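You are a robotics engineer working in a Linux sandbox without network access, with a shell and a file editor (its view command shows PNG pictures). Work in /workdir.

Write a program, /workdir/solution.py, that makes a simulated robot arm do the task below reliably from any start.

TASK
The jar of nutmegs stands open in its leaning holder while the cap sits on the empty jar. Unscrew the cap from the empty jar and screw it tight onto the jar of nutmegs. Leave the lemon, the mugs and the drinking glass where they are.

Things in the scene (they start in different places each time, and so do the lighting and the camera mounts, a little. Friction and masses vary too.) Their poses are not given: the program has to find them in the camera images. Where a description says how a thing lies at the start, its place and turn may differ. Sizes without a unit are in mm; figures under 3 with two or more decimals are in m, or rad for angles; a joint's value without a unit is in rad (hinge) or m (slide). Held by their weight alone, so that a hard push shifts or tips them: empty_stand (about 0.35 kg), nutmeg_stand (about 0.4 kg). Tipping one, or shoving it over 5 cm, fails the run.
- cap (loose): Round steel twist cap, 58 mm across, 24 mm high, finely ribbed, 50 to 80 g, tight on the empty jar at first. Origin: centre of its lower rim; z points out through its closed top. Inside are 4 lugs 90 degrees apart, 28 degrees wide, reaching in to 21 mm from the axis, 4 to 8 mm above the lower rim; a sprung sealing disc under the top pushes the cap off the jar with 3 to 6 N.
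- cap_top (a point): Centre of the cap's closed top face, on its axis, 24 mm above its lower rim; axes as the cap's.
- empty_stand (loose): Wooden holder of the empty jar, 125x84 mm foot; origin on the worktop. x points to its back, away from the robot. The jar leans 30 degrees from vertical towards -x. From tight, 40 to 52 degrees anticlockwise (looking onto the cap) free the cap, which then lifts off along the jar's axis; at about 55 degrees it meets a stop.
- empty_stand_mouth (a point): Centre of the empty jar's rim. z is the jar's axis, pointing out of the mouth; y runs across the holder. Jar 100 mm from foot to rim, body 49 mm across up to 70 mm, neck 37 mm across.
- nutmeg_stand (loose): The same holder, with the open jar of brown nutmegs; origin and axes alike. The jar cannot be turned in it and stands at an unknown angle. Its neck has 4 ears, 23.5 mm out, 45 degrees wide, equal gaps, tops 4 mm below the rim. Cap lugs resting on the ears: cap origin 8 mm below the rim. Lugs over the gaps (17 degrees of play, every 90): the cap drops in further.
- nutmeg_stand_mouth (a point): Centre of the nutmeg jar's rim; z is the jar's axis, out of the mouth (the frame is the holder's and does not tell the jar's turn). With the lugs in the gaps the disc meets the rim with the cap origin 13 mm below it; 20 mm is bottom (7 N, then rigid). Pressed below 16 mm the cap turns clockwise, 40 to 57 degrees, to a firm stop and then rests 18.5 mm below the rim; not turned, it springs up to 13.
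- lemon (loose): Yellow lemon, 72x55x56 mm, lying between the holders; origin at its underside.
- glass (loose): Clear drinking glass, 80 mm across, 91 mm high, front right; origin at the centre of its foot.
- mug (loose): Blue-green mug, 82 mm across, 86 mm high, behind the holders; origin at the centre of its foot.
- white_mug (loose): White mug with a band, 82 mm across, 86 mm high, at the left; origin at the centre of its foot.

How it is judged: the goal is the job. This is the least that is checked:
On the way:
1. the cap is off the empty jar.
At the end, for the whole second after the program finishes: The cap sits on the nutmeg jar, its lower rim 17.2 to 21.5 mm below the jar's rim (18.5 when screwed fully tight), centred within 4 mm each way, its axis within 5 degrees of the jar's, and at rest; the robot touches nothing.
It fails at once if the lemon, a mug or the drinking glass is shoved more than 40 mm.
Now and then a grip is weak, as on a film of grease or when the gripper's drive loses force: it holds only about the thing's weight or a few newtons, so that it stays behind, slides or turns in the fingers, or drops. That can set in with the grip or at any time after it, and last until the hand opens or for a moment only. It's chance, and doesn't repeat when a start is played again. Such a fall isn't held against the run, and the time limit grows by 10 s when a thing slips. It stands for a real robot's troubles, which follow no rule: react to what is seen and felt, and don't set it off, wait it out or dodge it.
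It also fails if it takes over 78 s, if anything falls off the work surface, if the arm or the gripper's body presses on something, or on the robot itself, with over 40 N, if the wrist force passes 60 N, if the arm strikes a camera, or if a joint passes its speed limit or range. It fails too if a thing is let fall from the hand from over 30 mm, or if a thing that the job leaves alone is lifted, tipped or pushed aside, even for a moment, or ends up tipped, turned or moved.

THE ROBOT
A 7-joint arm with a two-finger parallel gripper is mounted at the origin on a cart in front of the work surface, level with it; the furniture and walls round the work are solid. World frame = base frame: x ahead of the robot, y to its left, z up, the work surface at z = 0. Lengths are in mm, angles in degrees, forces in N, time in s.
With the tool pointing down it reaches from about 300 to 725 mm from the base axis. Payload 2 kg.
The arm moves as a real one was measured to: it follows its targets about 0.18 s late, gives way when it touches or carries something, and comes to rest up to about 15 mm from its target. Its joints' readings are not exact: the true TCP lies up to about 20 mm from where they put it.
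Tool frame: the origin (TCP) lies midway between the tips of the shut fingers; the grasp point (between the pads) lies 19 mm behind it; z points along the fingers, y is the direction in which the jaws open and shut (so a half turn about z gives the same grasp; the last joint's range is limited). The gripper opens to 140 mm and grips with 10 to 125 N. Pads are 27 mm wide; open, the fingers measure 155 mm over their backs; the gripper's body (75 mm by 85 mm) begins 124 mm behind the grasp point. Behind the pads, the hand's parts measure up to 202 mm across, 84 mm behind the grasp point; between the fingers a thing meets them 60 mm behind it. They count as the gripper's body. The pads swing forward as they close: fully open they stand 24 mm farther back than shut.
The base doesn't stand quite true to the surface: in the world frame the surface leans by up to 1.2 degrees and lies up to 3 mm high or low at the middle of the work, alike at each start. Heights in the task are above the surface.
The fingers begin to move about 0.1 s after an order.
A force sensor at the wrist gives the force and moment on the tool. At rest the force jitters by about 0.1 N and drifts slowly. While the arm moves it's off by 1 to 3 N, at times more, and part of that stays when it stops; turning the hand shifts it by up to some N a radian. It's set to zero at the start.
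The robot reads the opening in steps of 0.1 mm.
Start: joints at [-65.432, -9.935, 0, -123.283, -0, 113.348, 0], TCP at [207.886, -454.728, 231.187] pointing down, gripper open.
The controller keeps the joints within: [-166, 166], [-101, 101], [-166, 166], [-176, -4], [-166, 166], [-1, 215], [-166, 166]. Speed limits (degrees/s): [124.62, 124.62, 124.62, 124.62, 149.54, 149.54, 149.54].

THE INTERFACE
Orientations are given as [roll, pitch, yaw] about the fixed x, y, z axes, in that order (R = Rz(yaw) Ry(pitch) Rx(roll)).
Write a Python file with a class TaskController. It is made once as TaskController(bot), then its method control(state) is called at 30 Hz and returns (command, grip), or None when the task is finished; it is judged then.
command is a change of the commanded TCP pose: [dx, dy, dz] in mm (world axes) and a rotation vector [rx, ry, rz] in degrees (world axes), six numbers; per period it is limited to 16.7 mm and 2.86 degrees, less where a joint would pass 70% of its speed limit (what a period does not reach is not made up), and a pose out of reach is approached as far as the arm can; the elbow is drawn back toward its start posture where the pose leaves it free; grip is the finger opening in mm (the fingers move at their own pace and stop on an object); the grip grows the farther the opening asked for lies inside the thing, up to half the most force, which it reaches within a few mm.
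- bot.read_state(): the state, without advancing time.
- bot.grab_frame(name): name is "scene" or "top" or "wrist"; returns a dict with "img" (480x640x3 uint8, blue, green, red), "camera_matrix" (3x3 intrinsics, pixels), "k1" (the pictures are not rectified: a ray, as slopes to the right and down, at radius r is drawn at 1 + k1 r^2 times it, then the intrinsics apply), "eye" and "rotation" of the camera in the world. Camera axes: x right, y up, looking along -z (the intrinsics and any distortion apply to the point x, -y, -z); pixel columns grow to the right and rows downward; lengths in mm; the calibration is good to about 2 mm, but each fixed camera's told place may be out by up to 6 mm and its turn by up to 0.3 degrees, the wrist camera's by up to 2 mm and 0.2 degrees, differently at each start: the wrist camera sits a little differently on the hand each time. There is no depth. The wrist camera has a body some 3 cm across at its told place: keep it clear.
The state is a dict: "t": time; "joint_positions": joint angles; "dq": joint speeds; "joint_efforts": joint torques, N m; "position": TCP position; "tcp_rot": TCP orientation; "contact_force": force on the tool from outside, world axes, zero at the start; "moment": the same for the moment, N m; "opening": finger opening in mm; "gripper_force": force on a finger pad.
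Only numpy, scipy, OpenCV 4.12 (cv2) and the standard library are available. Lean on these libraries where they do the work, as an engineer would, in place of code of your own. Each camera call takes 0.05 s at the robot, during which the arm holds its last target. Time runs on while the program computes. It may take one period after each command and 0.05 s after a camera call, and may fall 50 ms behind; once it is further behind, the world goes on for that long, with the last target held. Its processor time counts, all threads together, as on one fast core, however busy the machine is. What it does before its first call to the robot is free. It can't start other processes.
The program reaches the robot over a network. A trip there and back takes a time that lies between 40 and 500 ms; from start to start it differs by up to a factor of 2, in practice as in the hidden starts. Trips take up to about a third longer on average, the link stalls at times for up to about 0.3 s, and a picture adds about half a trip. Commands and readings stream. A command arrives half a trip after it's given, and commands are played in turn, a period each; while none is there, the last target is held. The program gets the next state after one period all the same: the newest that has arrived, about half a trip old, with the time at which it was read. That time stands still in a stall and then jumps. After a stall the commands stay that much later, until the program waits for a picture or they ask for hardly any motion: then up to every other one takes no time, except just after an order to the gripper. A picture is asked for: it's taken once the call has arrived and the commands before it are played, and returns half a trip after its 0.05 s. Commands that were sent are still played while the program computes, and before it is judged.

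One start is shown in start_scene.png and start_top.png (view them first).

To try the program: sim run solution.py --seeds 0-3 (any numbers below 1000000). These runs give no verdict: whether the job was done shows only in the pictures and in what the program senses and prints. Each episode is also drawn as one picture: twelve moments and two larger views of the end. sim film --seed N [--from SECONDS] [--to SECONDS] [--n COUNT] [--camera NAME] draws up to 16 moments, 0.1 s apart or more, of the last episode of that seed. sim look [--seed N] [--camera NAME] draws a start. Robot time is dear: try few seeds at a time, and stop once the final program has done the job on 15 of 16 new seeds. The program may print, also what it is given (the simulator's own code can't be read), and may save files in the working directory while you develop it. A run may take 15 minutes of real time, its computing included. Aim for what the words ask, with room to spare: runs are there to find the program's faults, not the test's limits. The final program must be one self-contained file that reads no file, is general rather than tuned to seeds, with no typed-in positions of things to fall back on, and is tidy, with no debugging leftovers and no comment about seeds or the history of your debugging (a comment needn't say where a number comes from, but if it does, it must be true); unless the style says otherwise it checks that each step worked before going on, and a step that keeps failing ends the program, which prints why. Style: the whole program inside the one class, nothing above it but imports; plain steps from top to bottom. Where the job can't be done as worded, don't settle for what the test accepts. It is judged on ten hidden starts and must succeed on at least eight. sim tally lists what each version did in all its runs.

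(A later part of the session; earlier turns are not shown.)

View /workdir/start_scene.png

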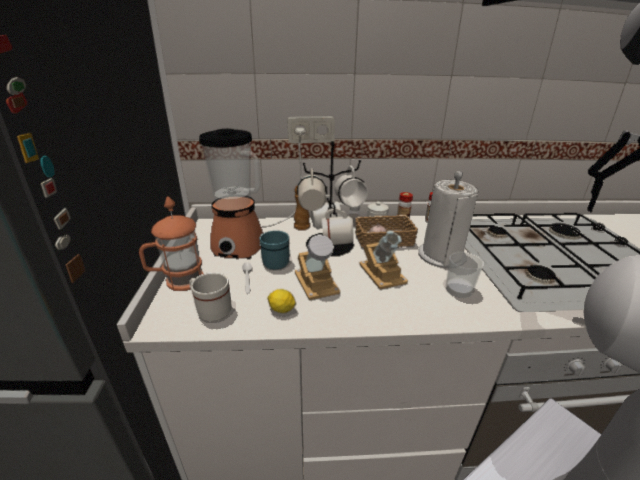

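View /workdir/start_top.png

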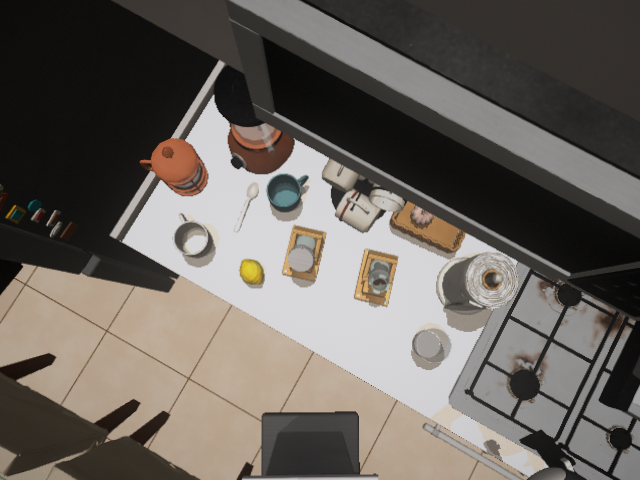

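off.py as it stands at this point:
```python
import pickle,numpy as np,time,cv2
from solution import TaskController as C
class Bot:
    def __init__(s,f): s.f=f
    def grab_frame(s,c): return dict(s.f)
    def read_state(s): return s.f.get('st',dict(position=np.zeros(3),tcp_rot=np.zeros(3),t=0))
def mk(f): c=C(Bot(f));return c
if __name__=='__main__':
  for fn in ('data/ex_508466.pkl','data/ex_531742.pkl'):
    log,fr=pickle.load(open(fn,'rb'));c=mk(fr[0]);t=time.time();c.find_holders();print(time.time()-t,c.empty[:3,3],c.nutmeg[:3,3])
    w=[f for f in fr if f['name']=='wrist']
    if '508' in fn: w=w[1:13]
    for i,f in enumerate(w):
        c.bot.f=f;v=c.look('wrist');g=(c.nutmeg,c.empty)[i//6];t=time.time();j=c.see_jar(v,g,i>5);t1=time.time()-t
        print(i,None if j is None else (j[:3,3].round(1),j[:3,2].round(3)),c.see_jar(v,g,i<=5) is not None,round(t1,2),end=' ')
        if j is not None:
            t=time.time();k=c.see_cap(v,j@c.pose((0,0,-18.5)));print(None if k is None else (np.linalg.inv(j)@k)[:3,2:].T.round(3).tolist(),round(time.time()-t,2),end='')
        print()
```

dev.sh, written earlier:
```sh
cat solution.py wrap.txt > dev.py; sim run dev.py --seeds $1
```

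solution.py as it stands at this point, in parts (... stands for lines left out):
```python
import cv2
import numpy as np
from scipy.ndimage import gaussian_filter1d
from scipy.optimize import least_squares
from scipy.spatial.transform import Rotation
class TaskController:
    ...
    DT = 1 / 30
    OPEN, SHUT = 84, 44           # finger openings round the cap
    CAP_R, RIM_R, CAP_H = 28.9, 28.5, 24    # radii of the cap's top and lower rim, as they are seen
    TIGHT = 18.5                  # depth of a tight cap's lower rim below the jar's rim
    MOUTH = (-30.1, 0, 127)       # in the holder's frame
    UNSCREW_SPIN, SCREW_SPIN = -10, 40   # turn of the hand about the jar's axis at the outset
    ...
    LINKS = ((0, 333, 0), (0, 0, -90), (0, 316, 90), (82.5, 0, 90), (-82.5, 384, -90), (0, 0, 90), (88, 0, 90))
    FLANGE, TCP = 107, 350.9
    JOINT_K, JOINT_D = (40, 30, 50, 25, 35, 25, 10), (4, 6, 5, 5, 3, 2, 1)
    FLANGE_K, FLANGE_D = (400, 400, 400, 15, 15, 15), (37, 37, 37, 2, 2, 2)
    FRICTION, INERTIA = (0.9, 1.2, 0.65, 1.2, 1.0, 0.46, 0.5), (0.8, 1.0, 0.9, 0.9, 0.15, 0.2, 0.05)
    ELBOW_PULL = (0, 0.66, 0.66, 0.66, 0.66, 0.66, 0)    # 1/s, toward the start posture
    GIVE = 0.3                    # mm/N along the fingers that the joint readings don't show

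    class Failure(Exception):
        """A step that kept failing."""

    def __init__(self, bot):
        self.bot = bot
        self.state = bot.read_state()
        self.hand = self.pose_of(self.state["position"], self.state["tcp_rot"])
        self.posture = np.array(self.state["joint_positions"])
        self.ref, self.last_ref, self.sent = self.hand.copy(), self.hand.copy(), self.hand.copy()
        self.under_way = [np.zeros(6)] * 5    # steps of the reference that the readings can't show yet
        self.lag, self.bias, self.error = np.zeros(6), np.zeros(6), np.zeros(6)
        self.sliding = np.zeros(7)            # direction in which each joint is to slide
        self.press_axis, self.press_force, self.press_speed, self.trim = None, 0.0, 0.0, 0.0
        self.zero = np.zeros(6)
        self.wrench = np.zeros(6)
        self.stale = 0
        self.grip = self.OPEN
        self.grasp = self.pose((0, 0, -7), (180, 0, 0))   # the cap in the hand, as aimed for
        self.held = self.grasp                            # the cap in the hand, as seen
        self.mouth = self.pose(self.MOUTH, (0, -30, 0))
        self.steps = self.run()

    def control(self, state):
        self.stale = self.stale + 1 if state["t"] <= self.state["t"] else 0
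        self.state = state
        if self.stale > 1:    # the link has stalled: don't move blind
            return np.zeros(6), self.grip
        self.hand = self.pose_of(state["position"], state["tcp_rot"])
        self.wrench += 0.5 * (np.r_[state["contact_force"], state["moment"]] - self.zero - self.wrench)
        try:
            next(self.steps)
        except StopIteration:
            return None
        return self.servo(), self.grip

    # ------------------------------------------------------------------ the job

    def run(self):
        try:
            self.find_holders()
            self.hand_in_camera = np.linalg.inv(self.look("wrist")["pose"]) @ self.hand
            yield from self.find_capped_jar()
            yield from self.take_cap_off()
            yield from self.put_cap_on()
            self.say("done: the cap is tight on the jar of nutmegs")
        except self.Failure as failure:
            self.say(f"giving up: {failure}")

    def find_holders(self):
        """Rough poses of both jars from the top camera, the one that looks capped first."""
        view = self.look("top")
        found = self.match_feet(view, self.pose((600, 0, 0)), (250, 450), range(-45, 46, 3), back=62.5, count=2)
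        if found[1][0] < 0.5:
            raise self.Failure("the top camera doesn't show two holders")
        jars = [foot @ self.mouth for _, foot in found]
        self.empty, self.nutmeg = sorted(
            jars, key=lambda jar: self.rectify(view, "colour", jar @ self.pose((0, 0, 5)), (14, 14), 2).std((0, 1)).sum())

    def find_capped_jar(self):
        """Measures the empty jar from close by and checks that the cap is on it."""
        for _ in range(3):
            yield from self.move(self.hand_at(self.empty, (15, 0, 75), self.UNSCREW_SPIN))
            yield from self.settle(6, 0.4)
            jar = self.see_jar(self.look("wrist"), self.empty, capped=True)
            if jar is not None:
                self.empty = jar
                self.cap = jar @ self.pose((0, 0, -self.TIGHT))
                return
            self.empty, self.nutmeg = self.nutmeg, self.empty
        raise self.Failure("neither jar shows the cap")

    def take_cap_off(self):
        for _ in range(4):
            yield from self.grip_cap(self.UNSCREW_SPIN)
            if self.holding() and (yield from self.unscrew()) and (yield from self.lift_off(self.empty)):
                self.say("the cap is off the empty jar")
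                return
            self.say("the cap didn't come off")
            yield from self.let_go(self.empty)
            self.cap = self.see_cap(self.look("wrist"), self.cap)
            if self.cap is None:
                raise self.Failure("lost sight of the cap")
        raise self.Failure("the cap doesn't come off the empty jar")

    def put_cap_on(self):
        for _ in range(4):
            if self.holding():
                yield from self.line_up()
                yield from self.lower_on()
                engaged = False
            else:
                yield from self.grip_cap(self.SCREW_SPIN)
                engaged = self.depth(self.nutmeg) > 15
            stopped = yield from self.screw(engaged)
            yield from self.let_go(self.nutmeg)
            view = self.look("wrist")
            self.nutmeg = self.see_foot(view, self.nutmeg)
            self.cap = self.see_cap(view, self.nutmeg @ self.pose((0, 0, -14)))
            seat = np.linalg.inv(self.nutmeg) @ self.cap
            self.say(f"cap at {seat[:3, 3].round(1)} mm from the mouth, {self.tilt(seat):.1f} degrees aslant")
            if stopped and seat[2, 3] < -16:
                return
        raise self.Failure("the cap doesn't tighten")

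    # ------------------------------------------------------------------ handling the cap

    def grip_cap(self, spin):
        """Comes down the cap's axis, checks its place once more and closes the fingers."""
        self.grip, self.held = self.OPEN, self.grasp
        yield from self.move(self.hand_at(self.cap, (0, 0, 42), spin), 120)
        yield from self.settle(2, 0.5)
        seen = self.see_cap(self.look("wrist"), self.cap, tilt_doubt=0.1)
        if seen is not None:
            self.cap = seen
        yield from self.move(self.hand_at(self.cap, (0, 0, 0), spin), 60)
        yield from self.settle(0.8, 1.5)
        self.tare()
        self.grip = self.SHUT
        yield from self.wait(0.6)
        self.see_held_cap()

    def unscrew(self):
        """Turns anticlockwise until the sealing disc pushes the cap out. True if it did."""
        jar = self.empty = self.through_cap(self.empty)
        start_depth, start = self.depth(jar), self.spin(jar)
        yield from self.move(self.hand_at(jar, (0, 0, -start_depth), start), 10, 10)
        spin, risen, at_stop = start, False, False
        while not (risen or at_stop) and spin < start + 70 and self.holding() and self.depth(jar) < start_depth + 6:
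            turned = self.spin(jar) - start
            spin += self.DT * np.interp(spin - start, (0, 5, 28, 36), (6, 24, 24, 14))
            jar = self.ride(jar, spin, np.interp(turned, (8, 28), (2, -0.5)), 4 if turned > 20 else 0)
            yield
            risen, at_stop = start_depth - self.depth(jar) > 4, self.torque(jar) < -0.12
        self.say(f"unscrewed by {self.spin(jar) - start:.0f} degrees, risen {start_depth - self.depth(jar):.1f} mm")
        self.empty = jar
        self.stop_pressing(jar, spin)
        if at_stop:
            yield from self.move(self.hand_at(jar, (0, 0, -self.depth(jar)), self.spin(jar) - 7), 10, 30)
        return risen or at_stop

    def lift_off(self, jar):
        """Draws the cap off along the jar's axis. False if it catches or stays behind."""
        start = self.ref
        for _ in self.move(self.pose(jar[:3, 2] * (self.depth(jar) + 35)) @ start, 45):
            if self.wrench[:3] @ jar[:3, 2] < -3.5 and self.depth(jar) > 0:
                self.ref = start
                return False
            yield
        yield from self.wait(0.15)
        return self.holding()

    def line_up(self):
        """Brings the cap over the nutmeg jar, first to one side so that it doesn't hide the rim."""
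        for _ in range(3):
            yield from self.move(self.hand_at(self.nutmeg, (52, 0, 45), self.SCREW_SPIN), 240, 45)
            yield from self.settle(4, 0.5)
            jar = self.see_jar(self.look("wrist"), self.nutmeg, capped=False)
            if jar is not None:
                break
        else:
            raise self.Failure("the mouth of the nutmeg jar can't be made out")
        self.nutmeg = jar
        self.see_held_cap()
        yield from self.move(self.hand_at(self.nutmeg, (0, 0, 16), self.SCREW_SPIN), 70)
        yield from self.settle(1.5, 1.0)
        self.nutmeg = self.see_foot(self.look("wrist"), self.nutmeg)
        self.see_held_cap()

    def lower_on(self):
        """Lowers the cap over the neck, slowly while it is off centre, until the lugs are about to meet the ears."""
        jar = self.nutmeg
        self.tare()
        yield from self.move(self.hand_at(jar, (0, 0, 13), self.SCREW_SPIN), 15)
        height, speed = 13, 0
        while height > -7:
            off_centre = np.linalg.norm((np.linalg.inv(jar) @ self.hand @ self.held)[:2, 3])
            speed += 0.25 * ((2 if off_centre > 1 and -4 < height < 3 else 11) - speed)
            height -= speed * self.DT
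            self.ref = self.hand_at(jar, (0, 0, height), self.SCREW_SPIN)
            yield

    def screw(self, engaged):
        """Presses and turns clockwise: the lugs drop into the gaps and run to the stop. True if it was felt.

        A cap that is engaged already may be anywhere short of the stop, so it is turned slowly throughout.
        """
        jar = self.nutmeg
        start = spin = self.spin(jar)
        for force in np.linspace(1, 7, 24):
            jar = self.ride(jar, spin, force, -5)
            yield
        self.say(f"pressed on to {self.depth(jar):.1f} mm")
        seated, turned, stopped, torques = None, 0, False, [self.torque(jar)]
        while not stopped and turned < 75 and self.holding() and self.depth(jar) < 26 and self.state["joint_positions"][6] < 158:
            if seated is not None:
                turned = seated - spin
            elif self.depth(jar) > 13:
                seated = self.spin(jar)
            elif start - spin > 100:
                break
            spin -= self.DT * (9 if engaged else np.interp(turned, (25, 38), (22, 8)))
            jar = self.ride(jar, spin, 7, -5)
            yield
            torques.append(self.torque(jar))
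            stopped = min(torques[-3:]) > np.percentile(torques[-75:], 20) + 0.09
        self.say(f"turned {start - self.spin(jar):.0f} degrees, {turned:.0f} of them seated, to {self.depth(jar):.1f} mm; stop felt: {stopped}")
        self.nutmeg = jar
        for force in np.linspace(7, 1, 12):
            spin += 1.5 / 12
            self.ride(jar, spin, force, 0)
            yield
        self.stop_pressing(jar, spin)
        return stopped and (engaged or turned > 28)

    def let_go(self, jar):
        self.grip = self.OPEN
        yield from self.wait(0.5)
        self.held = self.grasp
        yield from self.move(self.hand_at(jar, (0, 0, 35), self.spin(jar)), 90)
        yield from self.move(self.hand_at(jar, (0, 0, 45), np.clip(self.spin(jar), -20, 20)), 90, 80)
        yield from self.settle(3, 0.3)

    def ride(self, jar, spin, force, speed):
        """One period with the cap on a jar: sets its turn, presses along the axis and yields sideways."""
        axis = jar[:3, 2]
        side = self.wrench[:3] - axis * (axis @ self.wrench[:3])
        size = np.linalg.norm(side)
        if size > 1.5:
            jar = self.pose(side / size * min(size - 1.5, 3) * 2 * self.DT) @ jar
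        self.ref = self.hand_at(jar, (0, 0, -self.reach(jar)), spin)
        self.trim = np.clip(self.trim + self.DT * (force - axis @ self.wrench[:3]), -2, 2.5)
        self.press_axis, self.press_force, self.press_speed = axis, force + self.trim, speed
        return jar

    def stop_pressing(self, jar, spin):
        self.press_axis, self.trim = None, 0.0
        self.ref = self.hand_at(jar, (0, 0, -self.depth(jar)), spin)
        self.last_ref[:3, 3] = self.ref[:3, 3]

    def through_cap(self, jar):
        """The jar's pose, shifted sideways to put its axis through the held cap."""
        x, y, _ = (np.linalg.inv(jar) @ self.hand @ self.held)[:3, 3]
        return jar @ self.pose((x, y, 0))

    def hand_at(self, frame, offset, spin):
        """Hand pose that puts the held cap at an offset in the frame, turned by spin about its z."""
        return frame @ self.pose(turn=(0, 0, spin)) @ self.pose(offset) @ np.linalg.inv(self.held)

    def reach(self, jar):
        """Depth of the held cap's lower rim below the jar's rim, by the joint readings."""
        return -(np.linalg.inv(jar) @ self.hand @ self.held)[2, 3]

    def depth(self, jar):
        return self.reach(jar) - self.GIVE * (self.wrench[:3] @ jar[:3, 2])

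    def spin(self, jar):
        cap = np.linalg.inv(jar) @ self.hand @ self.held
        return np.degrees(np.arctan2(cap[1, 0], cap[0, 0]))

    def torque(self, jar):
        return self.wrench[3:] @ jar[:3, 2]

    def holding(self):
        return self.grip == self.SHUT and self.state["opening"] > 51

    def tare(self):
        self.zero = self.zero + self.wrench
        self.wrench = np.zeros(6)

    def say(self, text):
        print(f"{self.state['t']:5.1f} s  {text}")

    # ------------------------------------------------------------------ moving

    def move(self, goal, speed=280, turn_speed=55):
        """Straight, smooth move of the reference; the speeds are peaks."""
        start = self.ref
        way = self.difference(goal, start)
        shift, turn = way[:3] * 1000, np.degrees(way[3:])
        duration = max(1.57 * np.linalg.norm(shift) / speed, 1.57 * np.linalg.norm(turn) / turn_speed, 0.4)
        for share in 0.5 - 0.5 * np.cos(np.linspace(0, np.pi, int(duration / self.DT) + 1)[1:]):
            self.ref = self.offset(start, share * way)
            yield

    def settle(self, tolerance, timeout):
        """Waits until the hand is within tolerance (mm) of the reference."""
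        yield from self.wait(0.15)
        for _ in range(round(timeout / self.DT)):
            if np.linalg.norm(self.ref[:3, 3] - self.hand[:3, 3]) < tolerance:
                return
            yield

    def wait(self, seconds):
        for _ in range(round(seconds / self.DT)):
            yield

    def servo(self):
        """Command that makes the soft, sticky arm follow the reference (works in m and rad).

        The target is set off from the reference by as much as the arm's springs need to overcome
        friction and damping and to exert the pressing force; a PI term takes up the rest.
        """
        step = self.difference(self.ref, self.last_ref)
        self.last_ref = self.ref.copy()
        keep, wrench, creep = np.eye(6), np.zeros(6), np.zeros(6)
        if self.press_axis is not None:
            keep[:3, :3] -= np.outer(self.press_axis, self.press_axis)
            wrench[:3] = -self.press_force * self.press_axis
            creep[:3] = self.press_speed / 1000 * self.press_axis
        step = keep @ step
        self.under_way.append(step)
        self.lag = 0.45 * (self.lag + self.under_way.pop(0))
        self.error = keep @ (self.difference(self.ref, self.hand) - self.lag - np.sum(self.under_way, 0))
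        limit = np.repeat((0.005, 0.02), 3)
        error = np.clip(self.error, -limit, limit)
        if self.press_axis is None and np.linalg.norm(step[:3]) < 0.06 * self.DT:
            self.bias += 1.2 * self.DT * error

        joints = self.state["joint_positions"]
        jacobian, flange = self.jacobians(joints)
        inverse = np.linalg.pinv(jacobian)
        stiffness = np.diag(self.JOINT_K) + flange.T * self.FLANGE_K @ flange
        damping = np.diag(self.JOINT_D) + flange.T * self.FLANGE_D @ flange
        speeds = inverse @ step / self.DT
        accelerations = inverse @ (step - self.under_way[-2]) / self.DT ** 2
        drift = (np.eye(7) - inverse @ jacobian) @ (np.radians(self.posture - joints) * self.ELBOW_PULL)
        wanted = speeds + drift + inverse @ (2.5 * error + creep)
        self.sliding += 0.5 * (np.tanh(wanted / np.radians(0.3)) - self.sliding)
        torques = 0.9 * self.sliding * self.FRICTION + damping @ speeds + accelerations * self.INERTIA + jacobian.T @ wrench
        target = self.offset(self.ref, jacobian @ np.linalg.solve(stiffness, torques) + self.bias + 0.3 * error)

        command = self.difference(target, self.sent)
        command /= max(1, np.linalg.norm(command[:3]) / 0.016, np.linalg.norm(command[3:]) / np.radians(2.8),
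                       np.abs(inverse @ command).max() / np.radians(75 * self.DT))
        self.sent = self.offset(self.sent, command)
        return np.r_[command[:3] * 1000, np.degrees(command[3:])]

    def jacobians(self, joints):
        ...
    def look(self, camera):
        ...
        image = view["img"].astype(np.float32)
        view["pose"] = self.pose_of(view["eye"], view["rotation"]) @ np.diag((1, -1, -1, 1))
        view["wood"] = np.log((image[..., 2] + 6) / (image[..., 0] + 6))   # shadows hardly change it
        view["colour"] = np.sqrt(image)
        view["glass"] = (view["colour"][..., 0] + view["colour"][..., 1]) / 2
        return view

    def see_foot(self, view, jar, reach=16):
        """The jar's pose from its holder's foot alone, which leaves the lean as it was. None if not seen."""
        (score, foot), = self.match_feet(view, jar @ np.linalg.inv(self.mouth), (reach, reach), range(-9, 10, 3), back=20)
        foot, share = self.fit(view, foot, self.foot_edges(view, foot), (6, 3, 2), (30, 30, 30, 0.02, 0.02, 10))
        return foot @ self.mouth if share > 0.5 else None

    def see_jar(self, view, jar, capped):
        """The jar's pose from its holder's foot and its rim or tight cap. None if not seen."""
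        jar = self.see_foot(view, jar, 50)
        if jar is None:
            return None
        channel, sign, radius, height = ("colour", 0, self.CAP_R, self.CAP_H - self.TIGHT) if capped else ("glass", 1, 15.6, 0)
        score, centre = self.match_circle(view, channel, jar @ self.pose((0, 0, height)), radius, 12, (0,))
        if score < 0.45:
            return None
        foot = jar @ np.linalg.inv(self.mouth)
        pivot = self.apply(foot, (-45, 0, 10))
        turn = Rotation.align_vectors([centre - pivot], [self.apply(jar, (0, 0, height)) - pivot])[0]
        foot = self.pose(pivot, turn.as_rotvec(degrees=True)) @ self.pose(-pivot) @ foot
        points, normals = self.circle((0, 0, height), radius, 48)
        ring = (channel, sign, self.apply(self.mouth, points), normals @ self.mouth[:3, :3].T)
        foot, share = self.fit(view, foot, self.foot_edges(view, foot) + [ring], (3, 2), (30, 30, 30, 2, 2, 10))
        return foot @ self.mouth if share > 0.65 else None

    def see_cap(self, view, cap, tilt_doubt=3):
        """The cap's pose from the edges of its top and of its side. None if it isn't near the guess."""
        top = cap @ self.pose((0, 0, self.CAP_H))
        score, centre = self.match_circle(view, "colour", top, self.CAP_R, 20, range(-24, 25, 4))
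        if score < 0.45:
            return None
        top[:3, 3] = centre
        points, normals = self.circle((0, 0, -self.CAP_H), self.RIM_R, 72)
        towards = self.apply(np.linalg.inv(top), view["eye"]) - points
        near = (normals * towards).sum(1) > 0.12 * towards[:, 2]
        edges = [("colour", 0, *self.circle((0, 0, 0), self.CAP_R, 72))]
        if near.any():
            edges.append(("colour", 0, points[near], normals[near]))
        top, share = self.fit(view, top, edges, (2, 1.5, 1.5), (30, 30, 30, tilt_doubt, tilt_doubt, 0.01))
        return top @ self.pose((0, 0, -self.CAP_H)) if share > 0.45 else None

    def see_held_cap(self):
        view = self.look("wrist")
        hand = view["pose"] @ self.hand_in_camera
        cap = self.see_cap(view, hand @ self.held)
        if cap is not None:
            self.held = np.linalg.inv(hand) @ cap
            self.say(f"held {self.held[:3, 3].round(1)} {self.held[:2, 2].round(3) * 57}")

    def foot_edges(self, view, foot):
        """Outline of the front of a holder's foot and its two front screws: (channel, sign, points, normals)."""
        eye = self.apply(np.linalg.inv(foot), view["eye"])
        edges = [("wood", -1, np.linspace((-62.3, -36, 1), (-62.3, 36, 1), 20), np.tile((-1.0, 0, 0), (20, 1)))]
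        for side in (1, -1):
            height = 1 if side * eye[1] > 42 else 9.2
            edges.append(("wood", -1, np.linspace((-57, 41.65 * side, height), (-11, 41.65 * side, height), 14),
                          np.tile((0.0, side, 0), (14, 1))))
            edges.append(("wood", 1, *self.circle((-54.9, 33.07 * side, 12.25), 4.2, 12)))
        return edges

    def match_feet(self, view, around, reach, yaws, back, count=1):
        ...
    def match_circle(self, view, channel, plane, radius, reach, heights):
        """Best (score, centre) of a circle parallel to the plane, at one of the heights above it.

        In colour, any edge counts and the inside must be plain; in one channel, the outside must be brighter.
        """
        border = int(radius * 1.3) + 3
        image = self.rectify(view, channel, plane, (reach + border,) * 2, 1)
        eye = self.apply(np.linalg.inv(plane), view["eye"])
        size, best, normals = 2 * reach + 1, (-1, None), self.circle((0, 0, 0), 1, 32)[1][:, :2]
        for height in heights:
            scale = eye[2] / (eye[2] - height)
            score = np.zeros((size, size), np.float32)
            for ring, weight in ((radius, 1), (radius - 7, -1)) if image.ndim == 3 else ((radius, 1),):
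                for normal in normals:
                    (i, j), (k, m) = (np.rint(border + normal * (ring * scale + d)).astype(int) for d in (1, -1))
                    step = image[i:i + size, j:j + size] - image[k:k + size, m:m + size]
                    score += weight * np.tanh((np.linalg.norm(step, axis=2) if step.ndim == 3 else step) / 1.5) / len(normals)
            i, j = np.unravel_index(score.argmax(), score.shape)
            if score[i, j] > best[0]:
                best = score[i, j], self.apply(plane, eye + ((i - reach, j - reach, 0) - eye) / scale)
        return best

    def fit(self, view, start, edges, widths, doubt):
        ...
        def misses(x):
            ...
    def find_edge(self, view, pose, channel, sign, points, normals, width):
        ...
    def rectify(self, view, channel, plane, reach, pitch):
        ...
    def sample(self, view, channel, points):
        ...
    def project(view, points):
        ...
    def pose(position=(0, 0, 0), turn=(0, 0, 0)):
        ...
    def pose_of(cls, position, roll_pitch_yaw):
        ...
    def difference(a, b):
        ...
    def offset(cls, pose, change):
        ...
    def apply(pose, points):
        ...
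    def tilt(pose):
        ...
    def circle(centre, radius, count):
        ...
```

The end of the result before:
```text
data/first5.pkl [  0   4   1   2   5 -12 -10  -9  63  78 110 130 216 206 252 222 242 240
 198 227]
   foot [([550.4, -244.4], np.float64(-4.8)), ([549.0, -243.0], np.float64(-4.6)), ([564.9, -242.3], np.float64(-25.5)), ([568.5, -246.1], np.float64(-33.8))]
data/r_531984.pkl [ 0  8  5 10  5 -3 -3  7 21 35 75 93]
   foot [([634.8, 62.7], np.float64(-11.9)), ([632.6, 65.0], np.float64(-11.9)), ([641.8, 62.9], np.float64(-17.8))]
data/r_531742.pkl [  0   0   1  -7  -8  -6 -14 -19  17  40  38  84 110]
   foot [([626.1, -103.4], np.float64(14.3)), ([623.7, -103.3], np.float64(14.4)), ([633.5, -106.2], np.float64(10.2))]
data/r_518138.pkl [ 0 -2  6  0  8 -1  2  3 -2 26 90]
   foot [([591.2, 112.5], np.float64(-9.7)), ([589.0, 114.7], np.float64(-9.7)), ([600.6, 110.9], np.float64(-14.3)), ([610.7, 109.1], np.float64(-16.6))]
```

```bash
cd /workdir; python3 - <<'E'
s=open('solution.py').read()
def rep(a,b):
    global s
    assert a in s,a
    s=s.replace(a,b)
def span(a,b,new):
    global s
    s=s[:s.index(a)]+new+s[s.index(b):]
span("    # ------------------------------------------------------------------ the job","    def hand_at(",'''    # ------------------------------------------------------------------ the job

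    def run(self):
        try:
            self.find_holders()
            yield from self.find_capped_jar()
            for _ in range(5):
                try:
                    yield from self.grip_cap()
                    if self.cap_on == "empty":
                        yield from self.unscrew()
                    if self.cap_on != "nutmeg":
                        yield from self.lift_cap()
                        yield from self.put_cap_on()
                    yield from self.screw()
                    screwed = True
                except self.Slip as slip:
                    self.say(f"{slip}; looking for the cap to try again")
                    screwed = False
                yield from self.let_go()
                yield from self.find_cap()
                seated = self.cap_on == "nutmeg" and self.cap_depth > 16
                if seated and screwed:
                    self.say("done: the cap is tight on the jar of nutmegs")
                    return
                if seated and self.state["t"] > 63:
                    raise self.Failure("the cap is on, but there is no time left to make sure that it is tight")
            raise self.Failure("too many tries went wrong")
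        except self.Failure as failure:
            self.say(f"giving up: {failure}")

    def find_holders(self):
        """Rough poses of both jars from the top camera; the capped one looks plainer."""
        self.first_view = view = self.look("top")
        self.hand_in_camera = np.linalg.inv(self.look("wrist")["pose"]) @ self.hand
        found = self.match_feet(view, self.pose((600, 0, 0)), (250, 450), range(-45, 46, 3), back=62.5, count=2)
        if found[1][0] < 0.5:
            raise self.Failure("the top camera doesn't show two holders")
        jars = sorted((foot @ self.mouth for _, foot in found),
                      key=lambda jar: self.rectify(view, "colour", jar @ self.pose((0, 0, 5)), (14, 14), 2).std((0, 1)).sum())
        self.jars = dict(zip(("empty", "nutmeg"), jars))

    def find_capped_jar(self):
        """Measures the empty jar from close by and checks that the cap is on it."""
        for spin in (self.UNSCREW_SPIN, self.UNSCREW_SPIN, 15, 15):
            yield from self.move(self.hand_at(self.jars["empty"], (15, 0, 75), spin))
            yield from self.settle(6, 0.4)
            jar = self.see_jar(self.look("wrist"), self.jars["empty"], capped=True)
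            if jar is not None:
                self.jars["empty"] = jar
                self.cap, self.cap_on, self.cap_depth = jar @ self.pose((0, 0, -self.TIGHT)), "empty", self.TIGHT
                return
            self.jars = {"empty": self.jars["nutmeg"], "nutmeg": self.jars["empty"]}
        raise self.Failure("neither jar shows the cap")

    def grip_cap(self):
        """Comes down the cap's axis, checks its place once more and closes the fingers."""
        spin = {"empty": self.UNSCREW_SPIN, "nutmeg": self.SCREW_SPIN, "worktop": 0}[self.cap_on]
        if self.cap_on == "worktop":
            self.grip, self.held = 74, self.pose((0, 0, 4), (180, 0, 0))    # fingertips just clear of it
        yield from self.move(self.hand_at(self.cap, (0, 0, 42), spin), 120)
        yield from self.settle(2, 0.5)
        seen = self.see_cap(self.look("wrist"), self.cap, tilt_doubt=0.02)
        if seen is not None:
            self.cap = seen
        self.tare()
        for _ in self.move(self.hand_at(self.cap, (0, 0, 0), spin), 55):
            if np.linalg.norm(self.wrench[:3]) > 6:
                raise self.Slip("the fingers met something on the way to the cap")
            yield
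        yield from self.settle(0.8, 1.2)
        self.tare()
        self.grip = self.SHUT
        yield from self.wait(0.6)
        self.check_grip(firm=True)
        self.see_held_cap()

    def unscrew(self):
        """Turns anticlockwise until the sealing disc pushes the cap out, or to the stop and a little back."""
        jar = self.through_cap(self.jars["empty"])
        start_depth, start = self.depth(jar), self.spin(jar)
        yield from self.move(self.hand_at(jar, (0, 0, -start_depth), start), 10, 10)
        spin, torques = start, [self.torque(jar)]
        while start_depth - self.depth(jar) < 4:
            self.check_grip(firm=True)
            if spin > start + 70 or self.depth(jar) > start_depth + 6:
                raise self.Slip("the cap doesn't follow the fingers")
            if max(torques[-3:]) < np.percentile(torques, 80) - 0.1:
                spin = self.spin(jar) - 10
                break
            turned = self.spin(jar) - start
            spin += self.DT * np.interp(spin - start, (0, 5, 28, 36), (6, 24, 24, 14))
            self.ride(jar, spin, np.interp(turned, (8, 28), (2, -0.5)), 4 if turned > 20 else 0)
            yield
            torques.append(self.torque(jar))
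        self.stop_pressing(jar)
        yield from self.move(self.hand_at(jar, (0, 0, -self.depth(jar)), spin + 3), 10, 30)
        self.say(f"unscrewed by {self.spin(jar) - start:.0f} degrees")

    def lift_cap(self):
        """Draws the cap off along its axis, unless it catches and would take the holder along."""
        self.check_grip(firm=True)
        start = self.hand @ self.held
        axis, height = (start[:3, 2], 170) if self.cap_on == "worktop" else (self.jars["empty"][:3, 2], 50)
        rest = self.ref
        for _ in self.move(self.pose(axis * height) @ rest, height):
            if self.wrench[:3] @ axis < -3.5 and (self.hand @ self.held - start)[:3, 3] @ axis < 15:
                yield from self.move(rest, 60)
                raise self.Slip("the cap catches")
            yield
        yield from self.wait(0.15)
        self.check_grip()
        self.say("the cap is lifted off")

    def put_cap_on(self):
        """Sets the cap over the neck of the nutmeg jar, with its lugs on the ears or between them."""
        for _ in range(3):
            if not (yield from self.line_up()):
                continue
            yield from self.lower_cap()
            jar = self.jars["nutmeg"]
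            if self.depth(jar) > 5.5:
                self.cap_on, self.cap_depth = "nutmeg", 0
                return
            self.say("the cap sits on the rim")
            self.stop_pressing(jar)
            yield from self.move(self.hand_at(jar, (0, 0, 30), self.SCREW_SPIN), 50)
        raise self.Failure("the cap can't be lined up with the nutmeg jar")

    def line_up(self):
        """Brings the cap over the jar, first to one side so that it doesn't hide the rim. True if it was seen."""
        yield from self.move(self.hand_at(self.jars["nutmeg"], (52, 0, 45), self.SCREW_SPIN), 240, 45)
        yield from self.settle(4, 0.5)
        self.check_grip()
        jar = self.see_jar(self.look("wrist"), self.jars["nutmeg"], capped=False)
        if jar is None:
            return False
        self.jars["nutmeg"] = jar
        self.see_held_cap()
        yield from self.move(self.hand_at(jar, (0, 0, 16), self.SCREW_SPIN), 70)
        yield from self.settle(1.5, 1.0)
        self.check_grip()
        self.see_holder(self.see_held_cap(), "nutmeg")
        return True

    def lower_cap(self):
        """Lowers the cap, slowly while it is off centre, and presses it on."""
        jar = self.jars["nutmeg"]
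        self.tare()
        yield from self.move(self.hand_at(jar, (0, 0, 13), self.SCREW_SPIN), 15)
        height, speed = 13, 0
        while height > -7:
            self.check_grip()
            off_centre = np.linalg.norm((np.linalg.inv(jar) @ self.hand @ self.held)[:2, 3])
            speed += 0.25 * ((2 if off_centre > 1 and -4 < height < 3 else 11) - speed)
            height -= speed * self.DT
            self.ref = self.hand_at(jar, (0, 0, height), self.SCREW_SPIN)
            yield
        yield from self.press(jar, self.SCREW_SPIN, 4, 0.5)

    def screw(self):
        """Presses and turns clockwise: the lugs drop into the gaps and run under the ears to the stop.

        A cap that was found screwed part of the way may be close to the stop, so it is turned slowly throughout.
        """
        jar, engaged = self.jars["nutmeg"], self.cap_depth > 15
        start = spin = self.spin(jar)
        if self.press_axis is None:
            if engaged:
                jar = self.through_cap(jar)
            yield from self.move(self.hand_at(jar, (0, 0, -self.depth(jar)), spin), 15, 12)
        yield from self.press(jar, spin, self.PRESS, 0.5)
        seated, turned, torques = None, 0, [self.torque(jar)]
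        while min(torques[-3:]) < np.median(torques[-90:]) + (0.09 if engaged else 0.05 if turned > 30 else 0.14):
            self.check_grip(firm=True)
            if self.depth(jar) > 29:
                raise self.Slip("the fingers slide down the cap")
            if turned > 72 or start - spin - turned > 100 or self.state["joint_positions"][6] > 158:
                raise self.Slip("the cap doesn't reach its stop")
            if seated is not None:
                turned = seated - spin
            elif self.depth(jar) > 13.5:
                seated = self.spin(jar)
            spin -= self.DT * (9 if engaged else np.interp(turned, (25, 38), (22, 8)))
            self.ride(jar, spin, self.PRESS, -5)
            yield
            torques.append(self.torque(jar))
        if turned < 30 and not engaged:
            raise self.Slip("the cap jams short of its stop")
        self.say(f"felt the stop after {start - spin:.0f} degrees, {turned:.0f} of them with the lugs in")

    def let_go(self):
        """Eases off, opens the fingers and draws back along them."""
        if self.press_axis is not None:
            jar = self.jars[self.cap_on if self.cap_on == "empty" else "nutmeg"]
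            yield from self.press(jar, self.spin(jar), 0.5, 0.4)
            self.stop_pressing(jar)
        self.grip = self.OPEN
        yield from self.wait(0.5)
        self.held = self.grasp
        yield from self.move(self.ref @ self.pose((0, 0, -65)), 100)

    def find_cap(self):
        """Finds the released cap: on the nearer jar, or else on the worktop."""
        name = min(self.jars, key=lambda name: np.linalg.norm((self.jars[name] - self.hand)[:3, 3]))
        for spin in (np.clip(self.spin(self.jars[name]), -25, 25), 0):
            yield from self.move(self.hand_at(self.jars[name], (0, 0, 50), spin), 120, 80)
            yield from self.settle(3, 0.3)
            view = self.look("wrist")
            jar = self.see_holder(view, name)
            cap = self.see_cap(view, jar @ self.pose((0, 0, -12)))
            if cap is not None:
                x, y, z = (np.linalg.inv(jar) @ cap)[:3, 3]
                self.say(f"the cap is on the {name} jar, {-z:.1f} mm deep and {np.hypot(x, y):.1f} mm off centre")
                self.cap, self.cap_on, self.cap_depth = cap, name if z < -5 else "empty", -z
                return
        yield from self.find_fallen_cap()

    def find_fallen_cap(self):
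        raise self.Failure("the cap is lost")
        yield

    # ------------------------------------------------------------------ holding and pressing

    def check_grip(self, firm=False):
        if self.state["opening"] < 51:
            raise self.Slip("the cap isn't in the fingers")
        if firm and self.state["gripper_force"] < 15:
            raise self.Slip("the grip is weak")

    def press(self, jar, spin, force, seconds):
        """Brings the push along the jar's axis to the given force."""
        start = self.wrench[:3] @ jar[:3, 2]
        for now in np.linspace(start, force, round(seconds / self.DT)):
            self.ride(jar, spin, now, -5 if force > start else 0)
            yield

    def ride(self, jar, spin, force, creep):
        """One period with the cap on a jar: sets its turn, and the push along the axis instead of its height."""
        axis = jar[:3, 2]
        self.ref = self.hand_at(jar, (0, 0, -self.reach(jar)), spin)
        self.trim = np.clip(self.trim + self.DT * (force - axis @ self.wrench[:3]), -2, 2.5)
        self.press_axis, self.press_force, self.press_creep = axis, force + self.trim, creep

    def stop_pressing(self, jar):
        self.press_axis, self.trim = None, 0.0
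        self.ref = self.pose(jar[:3, 2] * (self.reach(jar) - self.depth(jar))) @ self.ref
        self.last_ref = self.ref.copy()

    def through_cap(self, jar):
        """The jar's pose, shifted sideways to put its axis through the held cap."""
        x, y, _ = (np.linalg.inv(jar) @ self.hand @ self.held)[:3, 3]
        return jar @ self.pose((x, y, 0))

''')
s=s.replace("press_speed","press_creep")
span("    def holding(self)","    def tare(","")
rep('''    class Failure(Exception):
        """A step that kept failing."""
''','''    class Slip(Exception):
        """A step went wrong while the cap may be let go or is gone already; it is tried again."""

    class Failure(Exception):
        """A step kept failing; the program ends."""
''')
rep("    MOUTH = ","    PRESS = 7                     # N, takes the cap to the bottom of the sealing disc's travel\n    MOUTH = ")
span("    def see_foot(","    def see_jar(",'''    def see_holder(self, view, name):
        """Updates a jar's pose from its holder's foot, if that is in sight."""
        jar = self.see_foot(view, self.jars[name], 24)
        if jar is not None:
            self.jars[name] = jar
        return self.jars[name]

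    def see_foot(self, view, jar, reach):
        """The jar's pose from its holder's foot alone, which leaves the lean as it was. None if not seen."""
        (_, foot), = self.match_feet(view, jar @ np.linalg.inv(self.mouth), (reach, reach), range(-15, 16, 3), back=20)
        foot, share = self.fit(view, foot, self.foot_edges(view, foot), (6, 3, 2), (30, 30, 30, 0.02, 0.02, 10))
        return foot @ self.mouth if share > 0.5 else None

''')
rep("score, centre = self.match_circle(view, channel, jar @ self.pose((0, 0, height)), radius, 12, (0,))","(score, centre), = self.match_circle(view, channel, jar @ self.pose((0, 0, height)), radius, 12, (0,))")
span("    def see_cap(","    def foot_edges(",'''    def see_cap(self, view, cap, tilt_doubt=3, reach=20):
        """The cap's pose from the edges of its top and of its side. None if it isn't near the guess."""
        guess = cap @ self.pose((0, 0, self.CAP_H))
        matches = self.match_circle(view, "colour", guess, self.CAP_R, reach, range(-24, 25, 6))
        starts = [self.pose(centre - guess[:3, 3]) @ guess for score, centre in matches[:4] if score > 0.4]
        if not starts:
            return None
        points, normals = self.circle((0, 0, -self.CAP_H), self.RIM_R, 72)
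        towards = self.apply(np.linalg.inv(starts[0]), view["eye"]) - points
        near = (normals * towards).sum(1) > 0.12 * towards[:, 2]
        edges = [("colour", 0, *self.circle((0, 0, 0), self.CAP_R, 72))]
        if near.any():
            edges.append(("colour", 0, points[near], normals[near]))
        top, share = max((self.fit(view, start, edges, (2, 1.25), (30, 30, 30, tilt_doubt, tilt_doubt, 0.01))
                          for start in starts), key=lambda fit: fit[1])
        return top @ self.pose((0, 0, -self.CAP_H)) if share > 0.55 else None

    def see_held_cap(self):
        """Updates the cap's pose in the hand, where it may have slid or turned. Returns the view."""
        view = self.look("wrist")
        hand = view["pose"] @ self.hand_in_camera
        cap = self.see_cap(view, hand @ self.held)
        if cap is not None:
            self.held = np.linalg.inv(hand) @ cap
        return view

''')
rep('''"""Best (score, centre) of a circle parallel to the plane, at one of the heights above it.''','''"""A (score, centre) of a circle parallel to the plane for each of the heights above it, best first.''')
rep("size, best, normals = 2 * reach + 1, (-1, None),","size, found, normals = 2 * reach + 1, [],")
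rep('''            if score[i, j] > best[0]:
                best = score[i, j], self.apply(plane, eye + ((i - reach, j - reach, 0) - eye) / scale)
        return best
''','''            found.append((score[i, j], self.apply(plane, eye + ((i - reach, j - reach, 0) - eye) / scale)))
        return sorted(found, key=lambda match: -match[0])
''')
open('solution.py','w').write(s)
w=open('wrap.txt').read()
w=w.replace("empty=getattr(s,'empty',np.eye(4)),nut=getattr(s,'nutmeg',np.eye(4))","empty=s.jars['empty'],nut=s.jars['nutmeg']")
w=w.replace("    def control(","    def see_held_cap(s):\n        v=super().see_held_cap();s.say(f'held {s.held[:3,3].round(1)} {(s.held[:2,2]*57).round(1)}');return v\n    def control(")
open('wrap.txt','w').write(w)
E
cat > off2.py <<'E'
from off import *
import sys,glob
inv=np.linalg.inv
for fn in sys.argv[1:]:
    L,V,F=pickle.load(open(fn,'rb'));c=mk(V[0]);print(fn)
    hc=inv(V[1]['pose'])@L[0]['hand']
    for i,v in enumerate(V):
        if i<2 or v['name']!='wrist': continue
        l=[l for l in L if l['t']<=v['t']][-1];c.bot.f=v;w=c.look('wrist');hand=w['pose']@hc
        jar=min((l['empty'],l['nut']),key=lambda j:np.linalg.norm((j-hand)[:3,3]));held=l['opening']<60
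        sh=[];f0=C.fit
        def fit(*a,**k): r=f0(c,*a,**k);sh.append(round(float(r[1]),2));return r
        c.fit=fit
        g=hand@c.grasp if held else jar@c.pose((0,0,-12));t=time.time();k=c.see_cap(w,g);t=time.time()-t
        sc=c.match_circle(w,'colour',g@c.pose((0,0,24)),28.9,20,range(-24,25,6))[0][0]
        E=None if k is None else inv(hand if held else jar)@k
        print(round(v['t'],1),'held' if held else 'jar ',None if k is None else (E[:3,3].round(1),(E[:2,2]*57).round(1)),round(sc,2),sh,round(t,2))
E
OMP_NUM_THREADS=1 python3 off2.py data/r_*.pkl
```

```text
Traceback (most recent call last):
  File "/workdir/off2.py", line 5, in <module>
    L,V,F=pickle.load(open(fn,'rb'));c=mk(V[0]);print(fn)
                                       ~~^^^^^^
  File "/workdir/off.py", line 7, in mk
    def mk(f): c=C(Bot(f));return c
                 ~^^^^^^^^
  File "/workdir/solution.py", line 43, in __init__
    self.posture = np.array(self.state["joint_positions"])
                            ~~~~~~~~~~^^^^^^^^^^^^^^^^^^^
KeyError: 'joint_positions'
```

```bash
cd /workdir; sed -i 's/t=0))/t=0,joint_positions=np.zeros(7)))/' off.py; OMP_NUM_THREADS=1 python3 off2.py data/r_*.pkl
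```

```text
data/r_508466.pkl
4.2 jar  (array([  0.4,   0.3, -18.4]), array([-0.8, -0.6])) 0.74 [0.95, 0.95, 0.95, 0.64] 0.12
5.7 jar  (array([ -1. ,   0.8, -18.3]), array([-0.5, -0.9])) 0.78 [0.93, 0.61, 0.93, 0.54] 0.11
8.3 held (array([-3.3, -0.7, -7.9]), array([1.6, 0.6])) 0.82 [0.89, 0.89, 0.58, 0.42] 0.12
14.7 held (array([-3. , -0.6, -7.3]), array([1.7, 0.1])) 0.82 [0.87, 0.88, 0.69, 0.42] 0.1
14.7 held (array([-3. , -0.7, -7.3]), array([1.5, 0.5])) 0.84 [0.84, 0.87, 0.73, 0.57] 0.1
16.7 held (array([-3.2, -0.6, -7.3]), array([2., 0.])) 0.71 [0.77, 0.8, 0.74, 0.39] 0.11
16.7 held (array([-3.3, -0.6, -7.4]), array([2. , 0.1])) 0.76 [0.76, 0.8, 0.74, 0.42] 0.12
32.9 jar  (array([ -0.7,  -0. , -17.6]), array([-0.5,  0.6])) 0.85 [0.87, 0.89, 0.69, 0.89] 0.12
34.5 jar  (array([ -0.6,   4.4, -17.2]), array([-0.8,  0.1])) 0.84 [0.88, 0.88, 0.88, 0.53] 0.14
37.9 held (array([-3.5, -0.8, -6.6]), array([2.1, 0.7])) 0.8 [0.89, 0.89, 0.89, 0.41] 0.13
42.2 jar  (array([  0.7,  -2. , -18.5]), array([-0.8,  0.7])) 0.87 [0.88, 0.89, 0.88, 0.58] 0.13
data/r_518138.pkl
2.5 jar  (array([  0.1,  -0.2, -19.3]), array([ 0.4, -0.1])) 0.81 [0.89, 0.95, 0.79, 0.96] 0.13
3.5 jar  (array([  0.8,   1.7, -19.2]), array([ 0.3, -0. ])) 0.82 [0.76, 0.85, 0.61, 0.9] 0.18
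5.9 held (array([ 0.9, -0.5, -5.1]), array([-0. ,  0.5])) 0.83 [0.79, 0.78, 0.45, 0.54] 0.11
13.3 held (array([ 0.7, -0.6, -5.9]), array([-0.2,  1.2])) 0.77 [0.81, 0.81, 0.86, 0.47] 0.12
13.3 held (array([ 1. , -0.4, -4.9]), array([-0. ,  0.3])) 0.76 [0.8, 0.8, 0.85, 0.9] 0.12
14.8 held (array([ 0.7, -0.7, -5.5]), array([0.3, 0.5])) 0.74 [0.78, 0.78, 0.6, 0.82] 0.13
14.8 held (array([ 0.9, -0.4, -4.1]), array([0.5, 0.4])) 0.75 [0.77, 0.76, 0.79, 0.78] 0.13
29.3 jar  (array([ -0.9,   0.6, -18.4]), array([ 0.3, -0.9])) 0.8 [0.87, 0.68, 0.7, 0.87] 0.13
32.0 jar  (array([ -2.1,   2.6, -19.4]), array([0.1, 0.6])) 0.86 [0.87, 0.88, 0.86, 0.56] 0.13
36.0 held (array([-1. , -1.6, -5. ]), array([-0. ,  5.4])) 0.81 [0.79, 0.79, 0.58, 0.84] 0.13
40.3 jar  (array([ -0.4,  -1.2, -19.3]), array([0.4, 0.3])) 0.82 [0.92, 0.92, 0.89, 0.62] 0.12
data/r_531742.pkl
4.5 jar  (array([  0.3,  -0.1, -19.8]), array([ 0.2, -0.5])) 0.88 [0.94, 0.9, 0.94, 0.78] 0.11
5.8 jar  (array([ -2. ,   0.7, -19.7]), array([ 0.6, -0.9])) 0.87 [0.92, 0.92, 0.6, 0.6] 0.12
8.0 held (array([-1.3,  1.2, -6.7]), array([0.5, 0.7])) 0.86 [0.82, 0.86, 0.81, 0.32] 0.13
14.6 held (array([-1.3,  1.2, -6.7]), array([0.3, 0.6])) 0.84 [0.81, 0.85, 0.7, 0.58] 0.13
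14.6 held (array([-1.2,  1.1, -6.6]), array([0.1, 0.8])) 0.8 [0.82, 0.82, 0.64, 0.48] 0.13
16.3 held (array([-1.6,  1. , -7.5]), array([0.5, 0.7])) 0.84 [0.8, 0.79, 0.78, 0.44] 0.12
16.3 held (array([-1.6,  1. , -7.4]), array([0.6, 0.8])) 0.84 [0.84, 0.84, 0.64, 0.52] 0.13
30.5 jar  (array([  0.4,   0.5, -19.3]), array([1.1, 0.5])) 0.89 [0.89, 0.89, 0.89, 0.61] 0.14
data/r_531984.pkl
2.8 jar  (array([  0.1,   0.1, -18.8]), array([-0.1, -0.4])) 0.89 [0.95, 0.95, 0.95, 0.95] 0.11
3.9 jar  (array([  0.5,   2.2, -18.3]), array([-0. , -1.5])) 0.9 [0.91, 0.91, 0.91, 0.6] 0.12
7.3 held (array([ 0.7, -0.9, -5.8]), array([-0.2,  0.9])) 0.74 [0.8, 0.81, 0.47, 0.54] 0.13
14.3 held (array([ 0.7, -0.7, -5.7]), array([-0.1,  0.4])) 0.81 [0.75, 0.75, 0.54, 0.75] 0.13
14.3 held (array([ 0.7, -0.7, -5.6]), array([-0.1,  0.5])) 0.83 [0.75, 0.76, 0.75, 0.69] 0.14
15.7 held (array([ 0.4, -0.8, -6. ]), array([0.4, 0.6])) 0.71 [0.69, 0.73, 0.64, 0.6] 0.13
15.7 held (array([ 0.6, -0.7, -5.6]), array([0.2, 0.4])) 0.72 [0.67, 0.75, 0.6, 0.67] 0.13
29.3 jar  (array([ -0. ,  -0.4, -18.8]), array([ 0.4, -0.9])) 0.84 [0.86, 0.86, 0.76, 0.72] 0.12
```

```bash
cd /workdir; python3 - <<'E'
s=open('solution.py').read()
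def rep(a,b):
    global s
    assert a in s,a
    s=s.replace(a,b)
def span(a,b,new):
    global s
    s=s[:s.index(a)]+new+s[s.index(b):]
rep('''spin = {"empty": self.UNSCREW_SPIN, "nutmeg": self.SCREW_SPIN, "worktop": 0}[self.cap_on]''','''spin = {"empty": self.UNSCREW_SPIN, "nutmeg": self.SCREW_SPIN}.get(self.cap_on, 0)''')
rep('''(start[:3, 2], 170) if self.cap_on == "worktop" else (self.jars["empty"][:3, 2], 50)''','''start[:3, 2], 170 if self.cap_on == "worktop" else 50''')
rep("self.spin(jar) - 10\n","self.spin(jar) - 9\n")
rep("(6, 24, 24, 14)","(6, 21, 21, 14)")
rep('''        if self.press_axis is not None:
            jar = self.jars[self.cap_on if self.cap_on == "empty" else "nutmeg"]
            yield from self.press(jar, self.spin(jar), 0.5, 0.4)
            self.stop_pressing(jar)
''','''        if self.pressed_jar is not None:
            yield from self.press(self.pressed_jar, self.spin(self.pressed_jar), 0.5, 0.4)
            self.stop_pressing()
''')
s=s.replace("self.stop_pressing(jar)","self.stop_pressing()")
rep('''    def stop_pressing(self, jar):
        self.press_axis, self.trim = None, 0.0
''','''    def stop_pressing(self):
        jar, self.pressed_jar, self.trim = self.pressed_jar, None, 0.0
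''')
rep("self.press_axis, self.press_force, self.press_creep = axis,","self.pressed_jar, self.press_force, self.press_creep = jar,")
rep('''            keep[:3, :3] -= np.outer(self.press_axis, self.press_axis)
            wrench[:3] = -self.press_force * self.press_axis
            creep[:3] = self.press_creep / 1000 * self.press_axis
''','''            axis = self.pressed_jar[:3, 2]
            keep[:3, :3] -= np.outer(axis, axis)
            wrench[:3], creep[:3] = -self.press_force * axis, self.press_creep / 1000 * axis
''')
s=s.replace("press_axis","pressed_jar")
rep('''                x, y, z = (np.linalg.inv(jar) @ cap)[:3, 3]
                self.say(f"the cap is on the {name} jar, {-z:.1f} mm deep and {np.hypot(x, y):.1f} mm off centre")
                self.cap, self.cap_on, self.cap_depth = cap, name if z < -5 else "empty", -z
''','''                seat = np.linalg.inv(jar) @ cap
                self.cap, self.cap_depth = cap, -seat[2, 3]
                self.cap_on = name if self.cap_depth > (10 if name == "empty" else 5) and self.tilt(seat) < 10 else "rim"
                self.say(f"the cap is on the {name} jar: {self.cap_depth:.1f} mm deep, "
                         f"{np.hypot(*seat[:2, 3]):.1f} mm off centre, {self.tilt(seat):.1f} degrees aslant")
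''')
span("    def find_fallen_cap(","    # ------------------------------------------------------------------ holding",'''    def find_fallen_cap(self):
        """Finds the cap by what has changed on the worktop, and the freest way to put the fingers round it."""
        yield from self.move(self.home, 350, 70)
        yield from self.settle(10, 0.5)
        plane, reach = self.pose((540, 0, self.CAP_H)), (240, 420)
        before, now = (self.rectify(view, "colour", plane, reach, 2) for view in (self.first_view, self.look("top")))
        change = np.linalg.norm(now - before * np.median(now / np.maximum(before, 1)), axis=2)
        change = cv2.GaussianBlur(np.minimum(change, 1.5) / 1.5, (0, 0), 6)
        x, y = np.mgrid[-reach[0]:reach[0] + 1:2, -reach[1]:reach[1] + 1:2]
        places = self.apply(plane, np.dstack([x, y, 0 * x]))
        was = self.project(self.first_view, self.jars["empty"][:3, 3])
        change[np.linalg.norm(self.project(self.first_view, places) - was, axis=2) < 22] = 0
        if change.max() < 0.6:
            raise self.Failure("the cap is nowhere to be seen")
        centre = places[np.unravel_index(change.argmax(), change.shape)]
        clutter = np.minimum(np.linalg.norm(now - np.median(now[change < 0.2], axis=0), axis=2), 2)
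        clutter[np.linalg.norm(places - centre, axis=2) < 36] = 0

        def cost(cap):
            local = self.apply(np.linalg.inv(cap), places)
            return (clutter * np.exp(-(local[..., 0] / 25) ** 2 - ((abs(local[..., 1]) - 45) / 25) ** 2)).sum()

        bearing = np.degrees(np.arctan2(centre[1], centre[0]))
        cap = min((self.pose(centre * (1, 1, 0), (0, 0, bearing + yaw)) for yaw in range(-75, 91, 15)), key=cost)
        yield from self.move(self.hand_at(cap, (0, 0, 190), 0), 350, 70)
        yield from self.move(self.hand_at(cap, (15, 0, 130), 0), 150)
        yield from self.settle(3, 0.5)
        self.cap, self.cap_on = self.see_cap(self.look("wrist"), cap, reach=36), "worktop"
        if self.cap is None:
            raise self.Failure("the cap has fallen and doesn't lie top up")
        self.say("the cap lies on the worktop")

''')
rep("self.ref, self.last_ref, self.sent = self.hand.copy(), self.hand.copy(), self.hand.copy()","self.home = self.ref = self.last_ref = self.sent = self.hand")
s=s.replace("self.last_ref = self.ref.copy()","self.last_ref = self.ref")
open('solution.py','w').write(s)
w=open('wrap.txt').read().replace("press_axis","pressed_jar");open('wrap.txt','w').write(w)
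E
sh dev.sh 3,4,6,7,8,9
```

```text
seed 3: stopped at 0.23 s: the program stopped with an error, or used up its computing time (0.23 s)
  peaks (forces smoothed over 0.04 s; joint_speed as a share of its limit): {'wrist_N': 0.12, 'joint_speed': 0.0}
  printed:
    Traceback (most recent call last):
      File "/workdir/dev.py", line 676, in control
        s.L.append(dict(st,ref=s.ref.copy(),hand=s.hand.copy(),err=s.error.copy(),w=s.wrench.copy(),bias=s.bias.copy(),held=s.held.copy(),empty=s.jars['empty'],nut=s.jars['nutmeg'],pf=s.press_force if s.pressed_jar is not None else 0,sent=s.sent.copy()))
                                                                                                                                                ^^^^^^
    AttributeError: 'TaskController' object has no attribute 'jars'
      0.0 s  giving up: the top camera doesn't show two holders
seed 4: stopped at 0.33 s: the program stopped with an error, or used up its computing time (0.33 s)
  peaks (forces smoothed over 0.04 s; joint_speed as a share of its limit): {'wrist_N': 0.12, 'joint_speed': 0.0}
  printed:
    Traceback (most recent call last):
      File "/workdir/dev.py", line 676, in control
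        s.L.append(dict(st,ref=s.ref.copy(),hand=s.hand.copy(),err=s.error.copy(),w=s.wrench.copy(),bias=s.bias.copy(),held=s.held.copy(),empty=s.jars['empty'],nut=s.jars['nutmeg'],pf=s.press_force if s.pressed_jar is not None else 0,sent=s.sent.copy()))
                                                                                                                                                ^^^^^^
    AttributeError: 'TaskController' object has no attribute 'jars'
      0.0 s  giving up: the top camera doesn't show two holders
seed 6: stopped at 0.30 s: the program stopped with an error, or used up its computing time (0.3 s)
  peaks (forces smoothed over 0.04 s; joint_speed as a share of its limit): {'wrist_N': 0.12, 'joint_speed': 0.0}
  printed:
    Traceback (most recent call last):
      File "/workdir/dev.py", line 676, in control
        s.L.append(dict(st,ref=s.ref.copy(),hand=s.hand.copy(),err=s.error.copy(),w=s.wrench.copy(),bias=s.bias.copy(),held=s.held.copy(),empty=s.jars['empty'],nut=s.jars['nutmeg'],pf=s.press_force if s.pressed_jar is not None else 0,sent=s.sent.copy()))
                                                                                                                                                ^^^^^^
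    AttributeError: 'TaskController' object has no attribute 'jars'
      0.0 s  giving up: the top camera doesn't show two holders
seed 7: ran (29.12 s, 0.15 s of it while the program computed)
  peaks (forces smoothed over 0.04 s; joint_speed as a share of its limit): {'wrist_N': 7.45, 'joint_speed': 0.28}
  printed:
      8.2 s  held [-1.2  0.2 -5.9] [0.  0.9]
     11.9 s  unscrewed by 46 degrees
     13.7 s  the cap is lifted off
     15.9 s  held [-1.2 -0.  -6.1] [-0.2  1.7]
     17.6 s  held [-1.6  0.  -6.7] [0.2 1.5]
     25.1 s  felt the stop after 59 degrees, 50 of them with the lugs in
     27.6 s  the cap is on the nutmeg jar: 16.9 mm deep, 2.2 mm off centre, 1.7 degrees aslant
     27.6 s  done: the cap is tight on the jar of nutmegs
    data/r_533047.pkl
seed 8: ran (29.94 s, 0.18 s of it while the program computed)
  peaks (forces smoothed over 0.04 s; joint_speed as a share of its limit): {'wrist_N': 7.97, 'joint_speed': 0.42}
  printed:
      6.6 s  held [ 0.7  0.5 -5.2] [0.1 0.4]
     10.3 s  unscrewed by 47 degrees
     12.1 s  the cap is lifted off
     14.9 s  held [ 1.   0.6 -4.8] [-0.3  0.2]
     16.5 s  held [ 0.7  0.2 -5. ] [0.2 0.9]
     25.7 s  felt the stop after 82 degrees, 54 of them with the lugs in
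     28.2 s  the cap is on the nutmeg jar: 18.9 mm deep, 2.0 mm off centre, 0.7 degrees aslant
     28.2 s  done: the cap is tight on the jar of nutmegs
    data/r_507302.pkl
seed 9: ran (32.07 s, 0.23 s of it while the program computed)
  peaks (forces smoothed over 0.04 s; joint_speed as a share of its limit): {'wrist_N': 7.72, 'joint_speed': 0.51}
  printed:
      8.2 s  held [ 0.9 -1.  -6. ] [-0.1  0.5]
     12.1 s  unscrewed by 50 degrees
     13.8 s  the cap is lifted off
     15.3 s  held [ 1.  -1.2 -5.9] [-0.1  0.7]
     17.0 s  held [ 0.8 -1.  -6.4] [0.1 0.2]
     27.4 s  felt the stop after 113 degrees, 52 of them with the lugs in
     30.3 s  the cap is on the nutmeg jar: 18.7 mm deep, 1.1 mm off centre, 1.2 degrees aslant
     30.3 s  done: the cap is tight on the jar of nutmegs
    data/r_506055.pkl
seed 7 drawn, picture: /workdir/pics/film_13_7.png
seed 8 drawn, picture: /workdir/pics/film_13_8.png
seed 9 drawn, picture: /workdir/pics/film_13_9.png
6 run
```

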